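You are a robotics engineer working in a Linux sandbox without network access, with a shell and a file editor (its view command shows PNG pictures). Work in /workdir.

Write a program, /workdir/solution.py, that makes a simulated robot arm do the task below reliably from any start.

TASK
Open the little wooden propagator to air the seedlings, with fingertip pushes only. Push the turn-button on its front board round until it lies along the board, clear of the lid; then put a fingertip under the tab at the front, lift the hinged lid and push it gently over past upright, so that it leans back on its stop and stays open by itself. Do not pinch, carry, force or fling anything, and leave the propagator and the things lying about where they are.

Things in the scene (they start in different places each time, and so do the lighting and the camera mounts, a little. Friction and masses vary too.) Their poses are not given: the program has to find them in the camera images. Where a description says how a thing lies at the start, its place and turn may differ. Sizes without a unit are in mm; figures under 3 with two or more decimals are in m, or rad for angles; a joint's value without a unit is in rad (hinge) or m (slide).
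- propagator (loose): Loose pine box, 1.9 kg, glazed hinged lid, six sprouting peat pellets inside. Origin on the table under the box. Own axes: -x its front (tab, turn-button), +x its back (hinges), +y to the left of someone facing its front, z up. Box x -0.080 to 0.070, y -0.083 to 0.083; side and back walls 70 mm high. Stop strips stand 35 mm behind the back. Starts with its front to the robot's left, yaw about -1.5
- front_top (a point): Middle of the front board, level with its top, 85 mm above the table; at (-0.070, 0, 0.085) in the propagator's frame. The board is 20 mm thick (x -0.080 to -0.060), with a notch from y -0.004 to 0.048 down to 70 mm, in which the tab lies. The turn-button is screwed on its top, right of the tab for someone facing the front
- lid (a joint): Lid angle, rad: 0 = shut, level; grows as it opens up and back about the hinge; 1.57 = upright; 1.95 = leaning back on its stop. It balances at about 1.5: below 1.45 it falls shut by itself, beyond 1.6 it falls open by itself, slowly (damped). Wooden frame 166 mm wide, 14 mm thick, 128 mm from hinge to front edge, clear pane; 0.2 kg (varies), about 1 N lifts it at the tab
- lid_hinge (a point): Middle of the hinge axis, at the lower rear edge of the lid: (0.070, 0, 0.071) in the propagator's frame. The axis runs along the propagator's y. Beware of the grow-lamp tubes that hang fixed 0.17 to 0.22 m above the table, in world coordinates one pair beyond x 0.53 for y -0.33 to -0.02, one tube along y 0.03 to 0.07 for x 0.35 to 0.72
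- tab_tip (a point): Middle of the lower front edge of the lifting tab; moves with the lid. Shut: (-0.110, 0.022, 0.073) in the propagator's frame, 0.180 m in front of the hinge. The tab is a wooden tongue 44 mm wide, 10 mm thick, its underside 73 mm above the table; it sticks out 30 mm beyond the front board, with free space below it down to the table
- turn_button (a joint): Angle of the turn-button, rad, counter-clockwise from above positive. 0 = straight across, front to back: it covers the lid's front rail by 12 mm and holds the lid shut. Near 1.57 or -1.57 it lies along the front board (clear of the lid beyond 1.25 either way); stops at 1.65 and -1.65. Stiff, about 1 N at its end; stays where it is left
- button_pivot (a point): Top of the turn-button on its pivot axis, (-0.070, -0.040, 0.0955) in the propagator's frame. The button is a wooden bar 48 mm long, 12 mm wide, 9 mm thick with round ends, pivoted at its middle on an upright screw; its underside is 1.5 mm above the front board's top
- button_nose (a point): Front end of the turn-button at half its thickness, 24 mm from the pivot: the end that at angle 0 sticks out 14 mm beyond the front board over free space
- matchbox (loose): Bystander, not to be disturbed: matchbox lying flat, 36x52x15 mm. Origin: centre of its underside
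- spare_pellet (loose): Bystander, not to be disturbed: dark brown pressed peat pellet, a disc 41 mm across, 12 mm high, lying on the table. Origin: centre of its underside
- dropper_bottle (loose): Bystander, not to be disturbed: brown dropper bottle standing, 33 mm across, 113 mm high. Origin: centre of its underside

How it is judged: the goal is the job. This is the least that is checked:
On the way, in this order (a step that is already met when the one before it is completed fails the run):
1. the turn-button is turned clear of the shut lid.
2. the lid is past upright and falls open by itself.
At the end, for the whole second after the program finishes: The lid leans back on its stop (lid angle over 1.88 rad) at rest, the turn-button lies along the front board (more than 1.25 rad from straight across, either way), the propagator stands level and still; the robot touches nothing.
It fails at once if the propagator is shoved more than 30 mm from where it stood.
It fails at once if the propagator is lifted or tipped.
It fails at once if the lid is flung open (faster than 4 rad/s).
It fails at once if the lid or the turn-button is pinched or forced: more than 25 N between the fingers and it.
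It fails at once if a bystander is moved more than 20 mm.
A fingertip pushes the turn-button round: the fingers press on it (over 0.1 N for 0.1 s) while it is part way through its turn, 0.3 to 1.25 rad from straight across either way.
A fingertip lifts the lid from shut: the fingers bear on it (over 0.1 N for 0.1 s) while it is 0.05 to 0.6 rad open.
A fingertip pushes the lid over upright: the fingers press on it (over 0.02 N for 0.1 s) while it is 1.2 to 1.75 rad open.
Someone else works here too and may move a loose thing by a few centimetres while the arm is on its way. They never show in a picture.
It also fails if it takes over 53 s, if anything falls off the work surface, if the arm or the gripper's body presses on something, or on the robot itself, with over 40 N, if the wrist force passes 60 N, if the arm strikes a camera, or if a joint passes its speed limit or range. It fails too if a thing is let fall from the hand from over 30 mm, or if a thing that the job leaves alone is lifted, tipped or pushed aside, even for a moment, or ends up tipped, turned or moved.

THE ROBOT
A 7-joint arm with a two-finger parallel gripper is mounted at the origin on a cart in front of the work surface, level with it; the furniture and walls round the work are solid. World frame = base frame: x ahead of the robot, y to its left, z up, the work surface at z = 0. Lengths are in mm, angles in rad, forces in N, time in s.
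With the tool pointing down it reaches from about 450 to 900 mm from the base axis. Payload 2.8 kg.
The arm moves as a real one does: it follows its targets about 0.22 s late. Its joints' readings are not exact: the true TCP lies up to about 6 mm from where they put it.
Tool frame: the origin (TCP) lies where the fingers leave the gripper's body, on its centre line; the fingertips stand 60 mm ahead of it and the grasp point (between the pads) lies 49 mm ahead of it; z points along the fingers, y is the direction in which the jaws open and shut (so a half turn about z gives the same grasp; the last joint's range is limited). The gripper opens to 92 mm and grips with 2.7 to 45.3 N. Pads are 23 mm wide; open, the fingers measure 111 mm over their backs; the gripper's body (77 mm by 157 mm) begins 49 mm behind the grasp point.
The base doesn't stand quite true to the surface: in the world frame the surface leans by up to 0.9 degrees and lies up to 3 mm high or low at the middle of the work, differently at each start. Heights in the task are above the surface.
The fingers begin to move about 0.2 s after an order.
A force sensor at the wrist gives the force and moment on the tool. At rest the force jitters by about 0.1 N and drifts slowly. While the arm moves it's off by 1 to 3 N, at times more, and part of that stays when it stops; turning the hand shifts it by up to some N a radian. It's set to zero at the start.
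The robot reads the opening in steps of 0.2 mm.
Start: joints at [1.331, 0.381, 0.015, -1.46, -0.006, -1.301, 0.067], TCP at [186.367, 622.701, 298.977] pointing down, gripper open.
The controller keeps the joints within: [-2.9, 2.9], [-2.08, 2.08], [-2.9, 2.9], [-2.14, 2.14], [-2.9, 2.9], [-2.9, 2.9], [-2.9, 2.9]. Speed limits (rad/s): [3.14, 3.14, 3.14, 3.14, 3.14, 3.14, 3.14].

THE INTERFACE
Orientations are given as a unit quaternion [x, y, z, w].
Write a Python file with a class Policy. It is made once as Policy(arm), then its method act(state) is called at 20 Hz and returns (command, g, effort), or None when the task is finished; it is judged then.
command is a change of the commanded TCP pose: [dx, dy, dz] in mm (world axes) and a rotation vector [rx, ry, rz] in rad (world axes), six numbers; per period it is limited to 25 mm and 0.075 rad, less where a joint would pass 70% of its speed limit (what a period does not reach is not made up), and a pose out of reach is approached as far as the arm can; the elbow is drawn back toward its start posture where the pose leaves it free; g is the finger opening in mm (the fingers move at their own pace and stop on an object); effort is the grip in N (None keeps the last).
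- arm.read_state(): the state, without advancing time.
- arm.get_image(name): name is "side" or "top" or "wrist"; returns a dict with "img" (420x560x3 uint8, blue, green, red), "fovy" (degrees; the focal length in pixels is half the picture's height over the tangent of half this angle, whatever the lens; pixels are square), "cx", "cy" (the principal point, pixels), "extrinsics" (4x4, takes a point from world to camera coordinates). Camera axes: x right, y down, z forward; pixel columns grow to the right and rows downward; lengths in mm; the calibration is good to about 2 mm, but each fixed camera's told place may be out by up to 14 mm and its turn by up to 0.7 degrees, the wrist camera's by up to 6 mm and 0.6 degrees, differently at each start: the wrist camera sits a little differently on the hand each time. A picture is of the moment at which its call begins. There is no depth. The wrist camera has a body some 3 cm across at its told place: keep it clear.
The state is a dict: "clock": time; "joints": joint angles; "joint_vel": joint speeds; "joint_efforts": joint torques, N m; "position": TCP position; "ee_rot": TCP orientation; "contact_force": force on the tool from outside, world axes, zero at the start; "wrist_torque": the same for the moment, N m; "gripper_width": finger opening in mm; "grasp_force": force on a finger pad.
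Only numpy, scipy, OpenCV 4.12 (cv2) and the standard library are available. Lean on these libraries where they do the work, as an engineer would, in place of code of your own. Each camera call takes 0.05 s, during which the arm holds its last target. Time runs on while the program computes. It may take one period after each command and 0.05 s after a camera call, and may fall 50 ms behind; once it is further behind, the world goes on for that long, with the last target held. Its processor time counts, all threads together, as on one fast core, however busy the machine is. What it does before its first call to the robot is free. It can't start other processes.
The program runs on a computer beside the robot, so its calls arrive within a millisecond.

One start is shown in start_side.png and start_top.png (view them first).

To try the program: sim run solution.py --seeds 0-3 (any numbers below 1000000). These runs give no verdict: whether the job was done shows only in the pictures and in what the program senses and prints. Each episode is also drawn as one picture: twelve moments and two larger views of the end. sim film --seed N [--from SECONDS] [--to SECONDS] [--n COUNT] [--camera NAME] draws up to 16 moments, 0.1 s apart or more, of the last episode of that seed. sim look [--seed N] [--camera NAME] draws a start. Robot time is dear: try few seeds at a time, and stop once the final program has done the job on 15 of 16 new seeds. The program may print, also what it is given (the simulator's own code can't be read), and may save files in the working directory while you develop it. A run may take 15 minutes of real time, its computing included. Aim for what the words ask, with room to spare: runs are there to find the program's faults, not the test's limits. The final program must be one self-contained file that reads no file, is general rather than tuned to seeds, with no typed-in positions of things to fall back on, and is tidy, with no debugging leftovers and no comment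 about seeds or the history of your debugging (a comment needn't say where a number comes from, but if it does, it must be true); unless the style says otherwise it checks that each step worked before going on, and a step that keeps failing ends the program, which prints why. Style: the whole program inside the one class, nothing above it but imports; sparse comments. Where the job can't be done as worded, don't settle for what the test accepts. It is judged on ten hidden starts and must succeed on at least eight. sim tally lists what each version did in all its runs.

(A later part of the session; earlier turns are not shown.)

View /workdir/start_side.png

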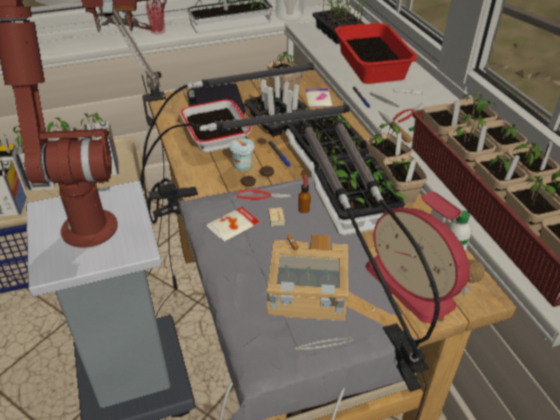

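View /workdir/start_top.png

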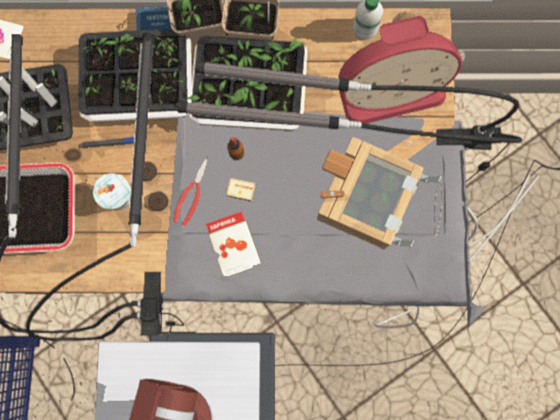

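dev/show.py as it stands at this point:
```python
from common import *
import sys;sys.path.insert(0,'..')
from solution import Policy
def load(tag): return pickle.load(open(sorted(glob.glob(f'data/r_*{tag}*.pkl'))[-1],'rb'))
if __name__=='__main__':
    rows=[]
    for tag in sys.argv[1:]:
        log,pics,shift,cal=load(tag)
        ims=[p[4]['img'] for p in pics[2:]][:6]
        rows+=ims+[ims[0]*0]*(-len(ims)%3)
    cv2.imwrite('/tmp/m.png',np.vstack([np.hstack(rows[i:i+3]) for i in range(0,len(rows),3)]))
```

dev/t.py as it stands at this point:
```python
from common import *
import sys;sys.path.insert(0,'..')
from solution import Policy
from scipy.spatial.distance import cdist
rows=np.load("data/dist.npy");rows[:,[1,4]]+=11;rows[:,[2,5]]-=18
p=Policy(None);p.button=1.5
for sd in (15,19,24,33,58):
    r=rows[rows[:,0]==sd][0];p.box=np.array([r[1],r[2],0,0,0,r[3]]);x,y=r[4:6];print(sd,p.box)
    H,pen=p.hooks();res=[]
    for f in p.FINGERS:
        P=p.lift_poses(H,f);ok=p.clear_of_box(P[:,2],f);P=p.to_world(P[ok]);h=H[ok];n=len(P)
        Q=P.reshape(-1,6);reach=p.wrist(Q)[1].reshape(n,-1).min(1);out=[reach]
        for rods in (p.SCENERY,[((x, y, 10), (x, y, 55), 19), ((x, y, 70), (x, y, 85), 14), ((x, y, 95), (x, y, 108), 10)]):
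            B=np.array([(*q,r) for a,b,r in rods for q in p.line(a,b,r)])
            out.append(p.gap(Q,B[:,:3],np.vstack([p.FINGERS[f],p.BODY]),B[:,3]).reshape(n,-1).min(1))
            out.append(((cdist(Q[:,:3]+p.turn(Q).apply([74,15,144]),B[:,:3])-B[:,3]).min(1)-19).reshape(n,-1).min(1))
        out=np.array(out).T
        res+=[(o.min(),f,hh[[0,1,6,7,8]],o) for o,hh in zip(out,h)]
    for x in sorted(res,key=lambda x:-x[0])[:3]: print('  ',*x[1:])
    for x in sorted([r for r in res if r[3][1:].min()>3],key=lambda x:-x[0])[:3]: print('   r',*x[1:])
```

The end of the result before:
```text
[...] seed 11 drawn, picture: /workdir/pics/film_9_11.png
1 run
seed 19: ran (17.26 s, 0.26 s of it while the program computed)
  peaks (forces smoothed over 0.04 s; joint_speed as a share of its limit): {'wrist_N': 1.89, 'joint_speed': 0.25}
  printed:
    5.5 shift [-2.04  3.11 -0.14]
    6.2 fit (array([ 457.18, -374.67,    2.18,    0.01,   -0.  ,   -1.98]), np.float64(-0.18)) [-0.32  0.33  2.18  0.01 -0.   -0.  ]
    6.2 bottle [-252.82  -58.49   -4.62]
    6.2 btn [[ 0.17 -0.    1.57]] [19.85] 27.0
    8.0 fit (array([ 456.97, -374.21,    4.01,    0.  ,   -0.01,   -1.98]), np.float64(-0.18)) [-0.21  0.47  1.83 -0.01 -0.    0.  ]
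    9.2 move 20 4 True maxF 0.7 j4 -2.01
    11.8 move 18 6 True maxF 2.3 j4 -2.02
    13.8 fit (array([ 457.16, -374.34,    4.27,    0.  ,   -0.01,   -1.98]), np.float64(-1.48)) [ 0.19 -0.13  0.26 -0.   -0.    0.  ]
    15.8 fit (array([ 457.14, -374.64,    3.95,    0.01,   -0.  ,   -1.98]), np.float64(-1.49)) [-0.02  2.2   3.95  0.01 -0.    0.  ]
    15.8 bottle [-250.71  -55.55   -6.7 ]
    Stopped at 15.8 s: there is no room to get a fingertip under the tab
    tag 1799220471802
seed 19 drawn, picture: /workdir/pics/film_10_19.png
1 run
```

```bash
cd /workdir/dev; cat > t.py <<'E'
from show import *
a=load('3566')[1];b=load('1802')[1];c=load('2343')[1]
ims=[a[i][4]['img'] for i in (5,6,10)]+[b[i][4]['img'] for i in (3,5)]+[c[7][4]['img']]
cv2.imwrite('/tmp/m.png',np.vstack([np.hstack(ims[:3]),np.hstack(ims[3:])]))
E
python3 t.py; sim tally; cat ../solution.py
```

View /tmp/m.png

```text
version 1, dev/probe0.py: 1 runs, on seeds 1; peak wrist force 0 N, highest fall 0 mm, largest shift of a thing to be left alone 0 mm
version 2, dev/probe1.py: 1 runs, on seeds 11; peak wrist force 42 N, highest fall 0 mm, largest shift of a thing to be left alone 0 mm
version 3, dev/probe1.py: 1 runs, on seeds 11; peak wrist force 44 N, highest fall 0 mm, largest shift of a thing to be left alone 0 mm
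version 4, dev/probe1.py: 1 runs, on seeds 11; peak wrist force 1 N, highest fall 0 mm, largest shift of a thing to be left alone 0 mm
version 5, dev/dbg.py: 1 runs, on seeds 5; peak wrist force 2 N, highest fall 0 mm, largest shift of a thing to be left alone 0 mm
version 6, dev/dbg.py: 3 runs, on seeds 2-4; peak wrist force 3 N, highest fall 0 mm, largest shift of a thing to be left alone 0 mm
version 7, dev/dbg.py: 2 runs, on seeds 11,19; peak wrist force 2 N, highest fall 0 mm, largest shift of a thing to be left alone 0 mm
The program as it stands hasn't run.
import itertools

import cv2
import numpy as np
from scipy.ndimage import map_coordinates
from scipy.optimize import least_squares
from scipy.spatial.distance import cdist
from scipy.spatial.transform import Rotation
from scipy.special import softmax


class Policy:
    """Opens the propagator with fingertip pushes, guided by the wrist camera.

    A pose is [x, y, z, tilt about x, tilt about y, yaw], in mm and rad. The hand's frame has
    its origin between the fingertips, x toward the wrist camera and z up toward the wrist.
    """

    PERIOD = 0.05
    UP = np.array([0, 0, 1.0, 0, 0, 0])
    FINGER_LENGTH = 60.0
    OPEN = 92.0
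    # The hand as boxes (centre, half size): body and bracket; as balls: camera and wrist.
    BODY = np.array([[(0, 0, 110), (23, 79, 50)], [(-40, 0, 92), (16, 16, 20)]])
    BALLS = np.array([(74, 15, 144, 19)] + [(0, 0, z, 23) for z in (170, 195, 220, 245)])
    # The fingers in use: 0 both, shut; 1 or -1 that one of the open pair.
    FINGERS = {0: np.array([[(0, 0, 30), (12.3, 7.2, 30)]]),
               1: np.array([[(0, y, 30), (12.3, 3.8, 30)] for y in (49.6, -49.6)]),
               -1: np.array([[(0, y, 30), (12.3, 3.8, 30)] for y in (-49.6, 49.6)])}
    # Fixed scenery as (end, end, radius): lamp tubes, their gooseneck, the seedling trays.
    SCENERY = [((565, -20, 188), (540, -310, 197), 15), ((340, 50, 195), (720, 50, 195), 28),
               ((540, -320, 197), (515, -600, 190), 11), ((600, 0, 55), (600, -250, 55), 45)]
    SAFE_HEIGHT = 275.0

    # The propagator, in its own frame.
    TOP = 85.0
    HINGE = np.array([70.0, 0, 71])
    PIVOT = np.array([-70.0, -40, 95.5])
    # Edges of its top face as (end, end, direction away from the wood).
    EDGES = [((-76, 82.75), (66, 82.75), (0, 1)), ((-76, -82.75), (66, -82.75), (0, -1)),
             ((-34, 65.2), (44, 65.2), (0, -1)), ((-34, -65.2), (44, -65.2), (0, 1)),
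             ((69.75, -24), (69.75, 24), (1, 0)), ((-38.5, -60), (-38.5, 60), (1, 0)),
             ((-79.75, 53), (-79.75, 79), (-1, 0)), ((-79.75, -79), (-79.75, -67), (-1, 0))]
    BUTTON_CLEAR = 1.38
    LID_ON_STOP = 1.9

    def __init__(self, arm):
        self.arm = arm
        self.state = None
        self.pose = None
        self.opening = self.OPEN
        self.camera_shift = np.zeros(3)
        self.survey_error = np.zeros(6)
        self.box = self.button = self.bottle = None
        self.steps = self.job()

    def act(self, state):
        self.state = state
        try:
            return next(self.steps), self.opening, 10.0
        except StopIteration:
            print("Done: the lid leans on its stop.")
        except RuntimeError as error:
            print(f"Stopped at {state['clock']:.1f} s: {error}")
        return None

    # ---- The job

    def job(self):
        self.box = self.search_box(self.picture("top"), np.array([450.0, -200]), 400)
        yield from self.leave_start()
        for _ in range(5):
            yield from self.survey()
            if abs(self.button) < self.BUTTON_CLEAR:
                trouble = "the turn-button does not turn clear of the lid"
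                yield from self.turn_button()
            else:
                trouble = "the lid does not stay open"
                if (yield from self.open_lid()):
                    return
            if self.state["clock"] > 41:
                break
        raise RuntimeError(trouble)

    def leave_start(self):
        """Draws in before rising or swinging round, as a desk lamp hangs over the start."""
        tool = Rotation.from_quat(self.state["ee_rot"])
        heading = tool.apply([1, 0, 0])
        self.pose = start = np.r_[self.fingertip(), 0, 0, np.arctan2(heading[1], heading[0])]
        bearing = np.arctan2(start[1], start[0])
        way = [start * [0.75, 0.75, 1, 1, 1, 1]]
        way += [[370 * np.cos(a), 370 * np.sin(a), 265, 0, 0, start[5] + a - bearing]
                for a in np.linspace(bearing, 0, 10)]
        mount = self.picture("wrist")
        fingertips = self.place(start, [(12, s * (self.state["gripper_width"] / 2 + 6.5), 0)
                                        for s in (1, -1)])
        frames = []
        for i, command in enumerate(self.travel(way + [self.survey_pose()])):
            if i % 8 == 4 and len(frames) < 9:
                frames.append(self.arm.get_image("wrist")["img"])
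            elif len(frames) == 9:
                self.opening = 0.0
            yield command
        self.calibrate(mount, fingertips, np.mean(frames, axis=0))

    def survey(self):
        """Finds the propagator, its button's angle and the bottle from well above."""
        self.opening = 0.0
        for _ in range(3):
            yield from self.travel([self.survey_pose()])
            yield from self.settle()
            view = self.picture("wrist")
            aimed_at = self.box
            self.box = self.search_box(view, self.box[:2], 220)
            box, button = self.fit_box(view, self.box, spread=10.0)
            if box is not None and np.linalg.norm(box[:2] - aimed_at[:2]) < 45:
                self.bottle = self.find_bottle(view, box)
                self.box, self.button = box + self.survey_error, button
                return
        raise RuntimeError("the wrist camera cannot make out the shut propagator")

    def look_close(self):
        """Refines the propagator's pose from just above it; False if it is no longer there."""
        yield from self.settle()
        box, button = self.fit_box(self.picture("wrist"), self.box, spread=3.0)
        if box is None:
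            return False
        self.survey_error += box - self.box
        self.box, self.button = box, button
        return True

    def turn_button(self):
        attitude = self.plan_button()
        hover = self.button_paths(attitude)[0, 0] + 60 * self.UP
        yield from self.travel([self.above(hover), hover])
        seen = yield from self.look_close()
        raised = further = 0.0
        for _ in range(3):
            if not seen or abs(self.button) > self.BUTTON_CLEAR:
                break
            before = self.button
            path = self.button_paths(attitude, further)[0] + raised * self.UP
            yield from self.travel([path[0] + 35 * self.UP, path[0] + 14 * self.UP], 90)
            in_place = yield from self.move(path[:1], 20, 4)
            if in_place:
                yield from self.move(path[1:-1], 18, 6)
                yield from self.pause(0.4)
            release = self.pose + path[-1] - path[-2] if in_place else self.pose
            yield from self.travel([release, release + 40 * self.UP, hover], 90)
            seen = yield from self.look_close()
            if not in_place:
                raised += 2.5
            elif abs(self.button - before) < 0.05 and abs(before) < 1:
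                raised -= 2.0
            else:
                further += 1.5
        yield from self.travel([self.above(self.pose)])

    def open_lid(self):
        finger, hook = self.plan_lift()
        self.opening = self.OPEN * abs(finger)
        poses = self.lift_poses(hook, finger)[0]
        hover = self.to_world(poses[0])
        yield from self.travel([self.above(hover), hover])
        if (yield from self.look_close()):
            path = self.to_world(poses)
            yield from self.travel(path[:2], 80)
            if (yield from self.move(path[2:3], 30, 4)):
                yield from self.pause(0.2)
                if (yield from self.move(path[3:], 50, 6.5)):
                    return (yield from self.leave_lid())
                # The lid resists: set it down again the way it came up.
                reached = np.argmin(np.linalg.norm(path - self.pose, axis=1))
                yield from self.travel(path[reached:1:-1], 50)
            yield from self.travel(path[1::-1], 60)
        yield from self.travel([self.above(self.pose)])
        return False

    def leave_lid(self):
        """Backs away from the lid and watches until it rests on its stop."""
        back = self.pose - np.r_[self.turn(self.box).apply([25, 0, -10]), 0, 0, 0]
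        yield from self.pause(0.3)
        yield from self.travel([back, back + 80 * self.UP], 120)
        self.opening = 0.0
        yield from self.travel([self.survey_pose(40)])
        angles = []
        for _ in range(6):
            yield from self.pause(0.5)
            angles.append(self.lid_angle(self.picture("wrist")))
            if len(angles) > 1 and min(angles[-2:]) > self.LID_ON_STOP and np.ptp(angles[-2:]) < 0.011:
                return True
            if angles[-1] < 0.3:
                return False
        raise RuntimeError(f"the lid is not at rest on its stop (seen at {angles[-1]:.2f} rad)")

    # ---- Motion

    def fingertip(self):
        tool = Rotation.from_quat(self.state["ee_rot"])
        return self.state["position"] + tool.apply([0, 0, self.FINGER_LENGTH])

    def command(self, pose):
        old, new = self.turn(self.pose), self.turn(pose)
        tcp = [0, 0, self.FINGER_LENGTH]
        shift = self.place(pose, tcp) - self.place(self.pose, tcp)
        self.pose = pose
        return np.r_[shift, (new * old.inv()).as_rotvec()]

    def move(self, way, speed, force_limit):
        """Follows the poses at a mean speed; backs off and returns False on meeting a force."""
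        way = np.vstack([self.pose, *way])
        legs = np.diff(way, axis=0)
        along = np.r_[0, np.cumsum(np.maximum(np.linalg.norm(legs[:, :3], axis=1),
                                              260 * np.linalg.norm(legs[:, 3:], axis=1)))]
        duration = max(along[-1] / speed, 0.06 * np.sqrt(along[-1]))
        u = np.linspace(0, 1, int(duration / self.PERIOD) + 2)
        poses = np.column_stack([np.interp(along[-1] * u * u * (3 - 2 * u), along, c) for c in way.T])
        rest = self.state["contact_force"]
        for i in range(1, len(poses)):
            if np.linalg.norm(self.state["contact_force"] - rest) > force_limit:
                for j in (3, 5, 7, 9):
                    yield self.command(poses[max(i - j, 0)])
                yield from self.pause(0.3)
                return False
            yield self.command(poses[i])
        return True

    def travel(self, way, speed=220):
        if not (yield from self.move(way, speed, 12)):
            raise RuntimeError("the hand met something on its way")

    def pause(self, seconds):
        for _ in range(round(seconds / self.PERIOD)):
            yield np.zeros(6)

    def settle(self):
        """Lets the arm catch up, then takes out what it still falls short of its target."""
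        yield from self.pause(0.55)
        short = self.pose[:3] - self.fingertip()
        if np.linalg.norm(short) > 15:
            raise RuntimeError("the arm does not reach its target")
        yield np.r_[short, 0, 0, 0]

    def above(self, pose):
        return pose + (self.SAFE_HEIGHT - pose[2]) * self.UP

    def survey_pose(self, x=-65):
        return self.to_world(np.array([x, -5, 360, 0.15, 0, np.pi / 2]))

    # ---- Geometry and planning

    @staticmethod
    def turn(pose):
        angles = np.asarray(pose, float)[..., 3:]
        return Rotation.from_rotvec(angles * [1, 1, 0]) * Rotation.from_rotvec(angles * [0, 0, 1])

    def place(self, pose, points):
        return self.turn(pose).apply(points) + pose[:3]

    def to_world(self, poses):
        """Takes hand poses from the propagator's frame to the world."""
        flat = poses.reshape(-1, 6)
        angles = Rotation.from_euler("z", self.box[5]).apply(flat[:, 3:]) + [0, 0, self.box[5]]
        return np.c_[self.place(self.box, flat[:, :3]), angles].reshape(poses.shape)

    @staticmethod
    def line(a, b, step):
        return np.linspace(a, b, int(np.linalg.norm(np.subtract(a, b)) / step) + 2)

    def corners(self, poses, boxes):
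        """Corners of boxes on the hand, for each pose; a box's lower four come first."""
        signs = np.array(list(itertools.product((-1, 1), repeat=3)))[:, ::-1]
        points = (boxes[:, :1] + boxes[:, 1:] * signs).reshape(-1, 3)
        return points @ self.turn(poses).as_matrix().transpose(0, 2, 1) + poses[:, None, :3]

    def gap(self, poses, points, parts, radii=0.0):
        """For each hand pose, the least distance between the given parts and the points."""
        local = np.float32((points - poses[:, None, :3]) @ self.turn(poses).as_matrix())
        gaps = []
        for centre, half in np.float32(parts):
            out = np.maximum(np.abs(local - centre) - half, 0)
            gaps.append((np.sqrt(np.einsum("ijk,ijk->ij", out, out)) - radii).min(axis=1))
        return np.min(gaps, axis=0)

    def wrist(self, poses):
        """Middle of the wrist joint's housing, and the arm's room to reach the poses, about in mm.

        Close to the base the elbow is fully bent and gains the last few cm by swinging aside.
        """
        hand = self.turn(poses)
        axis = hand.apply([0, 0, 1])
        centre = poses[:, :3] + 295 * axis
        across = np.zeros(3)
        for _ in range(3):
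            end = centre + 40 * across - [0, 0, 210.6]
            span = np.linalg.norm(end, axis=1)
            pitch = np.arcsin(end[:, 2] / span) - np.arccos(span / 971.5)
            bearing = np.arctan2(end[:, 1], end[:, 0])
            across = np.cross(axis, Rotation.from_euler("yz", np.c_[-pitch, bearing]).apply([1, 0, 0]))
            bent = np.linalg.norm(across, axis=1)
            left = np.c_[-np.sin(bearing), np.cos(bearing), 0 * bearing]
            across = across * np.sign(np.sum(across * left, axis=1))[:, None] + 0.15 * left
            across /= np.linalg.norm(across, axis=1)[:, None]
        twist = np.arccos(np.clip(np.sum(across * hand.apply([0, 1, 0]), axis=1), -1, 1))
        twist = np.maximum(twist, np.abs(poses[:, 5] - bearing))
        room = np.min([(span - 400) / 3.5, 7 + 35 * bent, 100 * (2.8 - twist)], axis=0)
        return centre + 30 * across, room

    def room(self, paths, finger):
        """Least room along each path and the way down to it, counted up to an ample 22 mm."""
< truncated lines 319-369 >
...and attitude that keeps a flat of the fingertip to the front board."""
        leans = [(0, 0)] + [(-t * np.sin(a), t * np.cos(a)) for t in (0.1, 0.17, 0.24, 0.31)
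                            for a in np.arange(12) * np.pi / 6]
        attitudes = np.array([(*lean, yaw * np.pi / 2) for lean in leans for yaw in range(-1, 3)])
        slope = np.ptp(self.corners(np.c_[attitudes * 0, attitudes], self.FINGERS[0])[:, :4, 2], axis=1)
        attitudes, slope = attitudes[slope < 4.5], slope[slope < 4.5]
        # The camera sees the propagator best from over the lid.
        penalty = 1.5 * slope + 2 * np.abs(attitudes[:, 2])
        score = self.room(self.button_paths(attitudes)[:, ::2], 0) - penalty
        if np.isinf(score.max()):
            raise RuntimeError("there is no room to push the turn-button")
        return attitudes[[score.argmax()]]

    def hooks(self):
        """Ways to slant a finger under the tab: point on its rim, rim direction, hand attitude."""
        rims = [(-110, y, 73, 0, 1, 0) for y in (10, 22, 34)]
        rims += [(x, y, 73, sense, 0, 0) for x in (-101, -96) for y, sense in ((44, 1), (0, -1))]
        tilts = (0, 0.12, 0.24, 0.36, 0.48, 0.6, 0.72)
        hooks = np.array([(*rim, about_x, -about_y, yaw * np.pi / 8) for rim in rims
                          for about_x in np.union1d(tilts, np.negative(tilts)) for about_y in tilts
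                          for yaw in range(-4, 11) if np.hypot(about_x, about_y) < 0.8])
        slant = -np.sum(hooks[:, 3:5] * hooks[:, 6:8], axis=1)
        x, y, _ = (hooks[:, :3] - 24 * self.turn(hooks[:, 3:]).apply([0, 0, 1])).T
        good = (slant > 0.35) & (np.min([x + 110, y, 44 - y], axis=0) > 8)
        penalty = (np.abs(hooks[:, 1] - 22) / 8 + 4 * np.abs(hooks[:, 6]) + 12 * np.abs(slant - 0.55)
                   + np.abs(hooks[:, 8]))
        return hooks[good], penalty[good]

    def lift_poses(self, hooks, finger):
        """Per hook, hand poses in the propagator's frame.

        The finger slides in under the tab, rises to its rim and carries that round the hinge.
        While the finger is steep to the lid the rim only slips toward the tip, so it cannot wedge.
        """
        rim, along, attitude = np.hsplit(hooks, 3)
        poses = np.c_[np.zeros_like(rim), attitude]
        axis = self.turn(poses).apply([0, 0, 1])
        facing = np.cross(along, axis)
        facing /= np.linalg.norm(facing, axis=1)[:, None]
        tip = self.corners(poses, self.FINGERS[finger])[:, :4]
        lead = np.einsum("ijk,ij->ik", tip, softmax(np.einsum("ijk,ik->ij", tip, facing + [0.15, 0, 0]), axis=1))
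        path = []
        for angle in np.linspace(0, 1.8, 19):
            lid = Rotation.from_euler("y", angle)
            shaft = lid.inv().apply(axis)
            centring = np.clip(0.35 - shaft[:, 2], 0, 0.5) * (22 - rim[:, 1])
            shaft[:, 2] = np.maximum(shaft[:, 2], 0)
            shaft /= np.linalg.norm(shaft, axis=1)[:, None]
            slip = np.interp(angle, (0, 0.6), (0, 5)) * shaft * (along == 0)
            on_lid = rim - 24 * shaft + slip + np.outer(centring, [0, 1, 0])
            path.append(lid.apply(on_lid - self.HINGE) + self.HINGE - lead)
        under = path[0] - np.outer(4.5 / facing[:, 2], [0, 0, 1])
        path = np.stack([under + 90 * axis + [0, 0, 20], under + 55 * axis, under] + path, axis=1)
        return np.dstack([path, np.broadcast_to(attitude[:, None], path.shape)])

    def clear_of_box(self, poses, finger):
        """Whether the hand, a finger under the tab, is clear of the propagator and of low things."""
        parts = np.vstack([self.FINGERS[finger], self.BODY])
        x, y, z = self.corners(poses, parts).T
        clear = (np.max([-80 - x, np.abs(y) - 83, z - self.TOP], axis=0).min(axis=0) > 7) & (z.min(axis=0) > 24)
        rims = [[(-80, 0, z), (-110, 0, z), (-110, 44, z), (-80, 44, z)] for z in (73, 83)]
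        rims += [[(0, -83, 85), (-80, -83, 85), (-80, 83, 85), (0, 83, 85)]]
        rims += [[(-80, y, 20), (-80, y, 85)] for y in (-83, 83)]
        points = [self.line(a, b, 4) for rim in rims for a, b in zip(rim, rim[1:])]
        points = np.vstack(points + [self.button_outline(self.button, self.PIVOT[2])[::5]])
        clear[clear] = ((self.gap(poses[clear], points, parts[:1]) > 3.8)
                        & (self.gap(poses[clear], points, parts[1:]) > 7))
        return clear

    def plan_lift(self):
        """The finger and hook with most room, preferring shut fingers square to the tab's front."""
        hooks, penalty = self.hooks()
        best = (-np.inf, None, None)
        for finger in self.FINGERS:
            poses = self.lift_poses(hooks, finger)[:, np.r_[0:12, 12:22:3]]
            clear = self.clear_of_box(poses[:, 2], finger)
            score = self.room(self.to_world(poses[clear]), finger) - penalty[clear] - 3 * abs(finger)
            if score.max() > best[0]:
                best = (score.max(), finger, hooks[clear][[score.argmax()]])
            if best[0] > 14:
                break
        if best[1] is None:
            raise RuntimeError("there is no room to get a fingertip under the tab")
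        return best[1:]

    # ---- Vision

    def picture(self, name):
        view = dict(self.arm.get_image(name))
        focal = view["img"].shape[0] / 2 / np.tan(np.radians(view["fovy"]) / 2)
        view["K"] = np.array([[focal, 0, view["cx"]], [0, focal, view["cy"]], [0, 0, 1]])
        view["E"] = np.array(view["extrinsics"])[:3]
        view["bgr"] = view["img"].astype(np.float32)
        view["clear"] = np.ones(view["img"].shape[:2], np.uint8)
        if name == "wrist":
            view["E"][:, 3] += self.camera_shift
            pose = np.r_[self.fingertip(), self.pose[3:]]
            for side in (-1, 1):
                finger = np.array([(14, -1, -1), (-14, -1, -1), (14, 9, -1), (14, 12, 58), (-14, -1, 58)], float)
                finger[:, 1] = side * (finger[:, 1] + self.state["gripper_width"] / 2)
                outline = np.int32(self.project(view, self.place(pose, finger)))
                cv2.fillConvexPoly(view["clear"], cv2.convexHull(outline), 0)
            view["clear"][outline[3, 1] - 5:] = 0
        # Colour ratios, which shadows hardly change.
        blue, green, red = cv2.split(view["bgr"])
        wood = np.minimum(red - blue, 2 * (green - blue)) / (red + green + blue + 20)
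        view["wood"] = cv2.GaussianBlur(np.clip(wood, 0, 0.2), (0, 0), 0.8)
        view["red"] = cv2.GaussianBlur((red - green) / (red + green + 10), (0, 0), 0.8)
        return view

    @staticmethod
    def project(view, points, shift=0.0):
        rays = (points @ view["E"][:, :3].T + view["E"][:, 3] + shift) @ view["K"].T
        return rays[..., :2] / rays[..., 2:]

    @staticmethod
    def eye(view):
        return -view["E"][:, :3].T @ view["E"][:, 3]

    @staticmethod
    def sample(view, image, pixels):
        """Image values at the pixels; NaN outside the picture and behind the hand."""
        image = np.where(view["clear"], image, np.nan)
        return map_coordinates(image, [pixels[..., 1], pixels[..., 0]], order=1, cval=np.nan)

    def calibrate(self, view, fingertips, blend):
        """Places the wrist camera on the hand by the fingertips' outer corners in a blend of pictures."""
        _, green, red = cv2.split(blend)
        mask = np.uint8((green < 0.5 * np.median(green[:250])) & (red > 1.2 * green))
        labels = cv2.connectedComponents(mask)[1]
        hand = np.isin(labels, labels[330][mask[330] > 0])
        seen = []
        for (u, v), outer in zip(np.int32(self.project(view, fingertips)), (np.min, np.max)):
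            window = hand[v - 35:v + 60, u - 65:u + 65]
            top = np.argmax(window.sum(axis=1) >= 4)
            rows = window[top + 2:top + 20]
            if top == 0 or not rows.any(axis=1).all():
                raise RuntimeError("the wrist camera cannot make out the fingertips")
            edge = [outer(np.flatnonzero(row)[:, None] + [-0.5, 0.5]) for row in rows]
            seen.append((u - 65 + np.polyfit(np.arange(len(rows)) + 2.5, edge, 1)[1], v - 35 + top - 0.5))
        self.camera_shift = least_squares(
            lambda shift: (self.project(view, fingertips, shift) - seen).ravel(), np.zeros(3)).x

    def search_box(self, view, centre, span):
        """Rough pose: matches the propagator's wooden top to the view flattened at its height."""
        step, half = 2.5, 50
        axis = np.arange(-span, span, step)
        x, y = np.meshgrid(centre[0] + axis, centre[1] + axis)
        wood = self.sample(view, view["wood"], self.project(view, np.dstack([x, y, x * 0 + self.TOP])))
        wood = np.float32(np.nan_to_num(wood, nan=0.05))
        x, y = np.meshgrid(*[np.arange(-half, half + 1) * step] * 2)
        frame = (np.abs(x + 5) < 75) & (np.abs(y) < 83) & ~((np.abs(x - 6) < 44) & (np.abs(y) < 65))
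        shape = np.float32(frame | ((np.abs(x + 95) < 15) & (np.abs(y - 22) < 22)))
        found = []
        for yaw in -1.5 + np.arange(-0.8, 0.81, 0.04):
            spin = cv2.getRotationMatrix2D((half, half), -np.degrees(yaw), 1)
            scores = cv2.matchTemplate(wood, cv2.warpAffine(shape, spin, shape.shape), cv2.TM_CCOEFF_NORMED)
            _, score, _, (i, j) = cv2.minMaxLoc(scores)
            found.append((score, centre[0] + axis[i + half], centre[1] + axis[j + half], 0, 0, 0, yaw))
        if max(found)[0] < 0.4:
            raise RuntimeError("the propagator is not in the picture")
        return np.array(max(found)[1:])

    def fit_box(self, view, guess, spread):
        """Exact pose from the edges that stand against the background, and the button's angle."""
        model = np.array([(*p, self.TOP, *n, 0) for a, b, n in self.EDGES for p in self.line(a, b, 3)])
        eye = self.turn(guess).inv().apply(self.eye(view) - guess[:3])
        facing = (eye - model[:, :3]) * model[:, 3:]
        tab = [(-109.7, y, 74 if eye[0] < -110 else 82, -1, 0, 0) for y in np.arange(4, 41, 2)]
        points, outward = np.hsplit(np.vstack([model[facing.sum(axis=1) < 0], tab]), 2)
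        pivot = self.place(guess, self.PIVOT)
        box = guess
        for reach in (8, 4, 2):
            def pixels(pose, offset=0.0):
                return self.project(view, self.place(pose, points + offset * outward))

            def misfit(pose):
                return np.r_[np.tanh(np.sum((pixels(pose) - edge) * normal, axis=1)[found] / reach * 2) * reach / 2,
                             (self.place(pose, self.PIVOT) - pivot) / spread,
                             pose[3:5] / 0.01, (pose[5] - guess[5]) / 0.03]

            per_mm = pixels(box, 1.0) - pixels(box)
            normal = per_mm / np.linalg.norm(per_mm, axis=1)[:, None]
            scan = pixels(box) + np.linspace(-reach, reach, 65)[:, None, None] * per_mm
            fall = (self.sample(view, view["wood"], scan - normal)
                    - self.sample(view, view["wood"], scan + normal))
            visible = ~np.isnan(fall).any(axis=0)
            fall = np.nan_to_num(fall)
            edge = scan[fall.argmax(axis=0), np.arange(len(points))]
            found = visible & (fall.max(axis=0) > 0.04)
            box = least_squares(misfit, box, x_scale=[1, 1, 1, 0.01, 0.01, 0.01]).x
        agrees = found & (np.abs(np.sum((pixels(box) - edge) * normal, axis=1)) < 1.2)
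        button, contrast = self.button_angle(view, box)
        if agrees.sum() < 0.6 * visible.sum() or contrast < 0.05:
            return None, None
        return box, button

    def button_angle(self, view, box):
        """Angle at which the bar is reddest against its surroundings, and that contrast."""
        along = np.r_[-20:-6:1.5, 7:21:1.5]
        level = self.PIVOT[2] - 2
        bar = np.array([(x, y, level) for x in along for y in np.linspace(-5, 5, 7)])
        beside = np.array([(x, y, level) for x in along for y in (-10, -8.5, -7, 7, 8.5, 10)])
        angles = np.arange(-157, 158) * 0.01
        spins = Rotation.from_euler("z", angles).as_matrix().transpose(0, 2, 1)
        redness = []
        for points in (bar, beside):
            world = self.place(box, (points @ spins + self.PIVOT * [1, 1, 0]).reshape(-1, 3))
            values = self.sample(view, view["red"], self.project(view, world))
            redness.append(np.ma.masked_invalid(values.reshape(len(angles), -1)).mean(axis=1))
        contrast = (redness[0] - redness[1]).filled(0)
        return angles[contrast.argmax()], contrast.max()

    def find_bottle(self, view, box):
        """The bottle's place, by its amber body, black collar and red bulb; None if out of view."""
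        blue, green, red = cv2.split(view["bgr"])
        grey = np.median(view["bgr"])
        amber = (green > 1.9 * blue) & (red > 1.35 * green)
        black = red < 0.6 * grey
        bulb = (red > 1.45 * green) & (green < 1.5 * blue)
        x, y = np.meshgrid(np.arange(-300, -60, 2.5), np.arange(-180, 220, 2.5))
        feet = self.place(box, np.c_[x.ravel(), y.ravel(), np.zeros(x.size)])
        toward = self.eye(view) - feet
        bearing = np.arctan2(toward[:, 1], toward[:, 0]) + np.linspace(-1.5, 1.5, 7)[:, None]
        score = 1.0
        for colour, radius, z in ((amber, 14.5, 55), (black & ~amber, 9, 80), (bulb, 3, 112)):
            ring = np.dstack([radius * np.cos(bearing), radius * np.sin(bearing), z + 0 * bearing])
            values = self.sample(view, np.float32(colour), self.project(view, feet + ring))
            score = score * np.nan_to_num(values).mean(axis=0)
        if score.max() < 0.15:
            return None
        near = np.linalg.norm(feet - feet[score.argmax()], axis=1) < 8
        return np.average(feet[near, :2], axis=0, weights=score[near]) + self.survey_error[:2]

    def lid_angle(self, view):
        """Angle at which the outline of the tab, redder than what is round it, best fits the view."""
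        edges = [((-108, 22 + s * 22, 78), (-70, 22 + s * 22, 78), (0, s, 0)) for s in (1, -1)]
        edges += [((-110, 3, 82), (-110, 41, 82), (-1, 0, 0))]
        model = np.array([(*p, *n) for a, b, n in edges for p in self.line(a, b, 3)])
        angles = np.arange(0, 2.1, 0.01)
        spins = Rotation.from_euler("y", angles).as_matrix().transpose(0, 2, 1)
        redness = np.minimum(view["red"], 0.18)
        score = np.zeros(len(angles))
        for aside in (-4, -2, 0, 2, 4):
            fall = 0.0
            for offset in (-3, -1.5, 1.5, 3):
                points = (model[:, :3] + offset * model[:, 3:] - self.HINGE) @ spins + self.HINGE + [0, aside, 0]
                pixels = self.project(view, self.place(self.box - self.survey_error, points.reshape(-1, 3)))
                fall = fall - np.sign(offset) * self.sample(view, redness, pixels)
            score = np.maximum(score, np.nan_to_num(fall).reshape(len(angles), -1).mean(axis=1))
        if score.max() < 0.05:
            raise RuntimeError("the wrist camera cannot make out the lid")
        return angles[score.argmax()]
```

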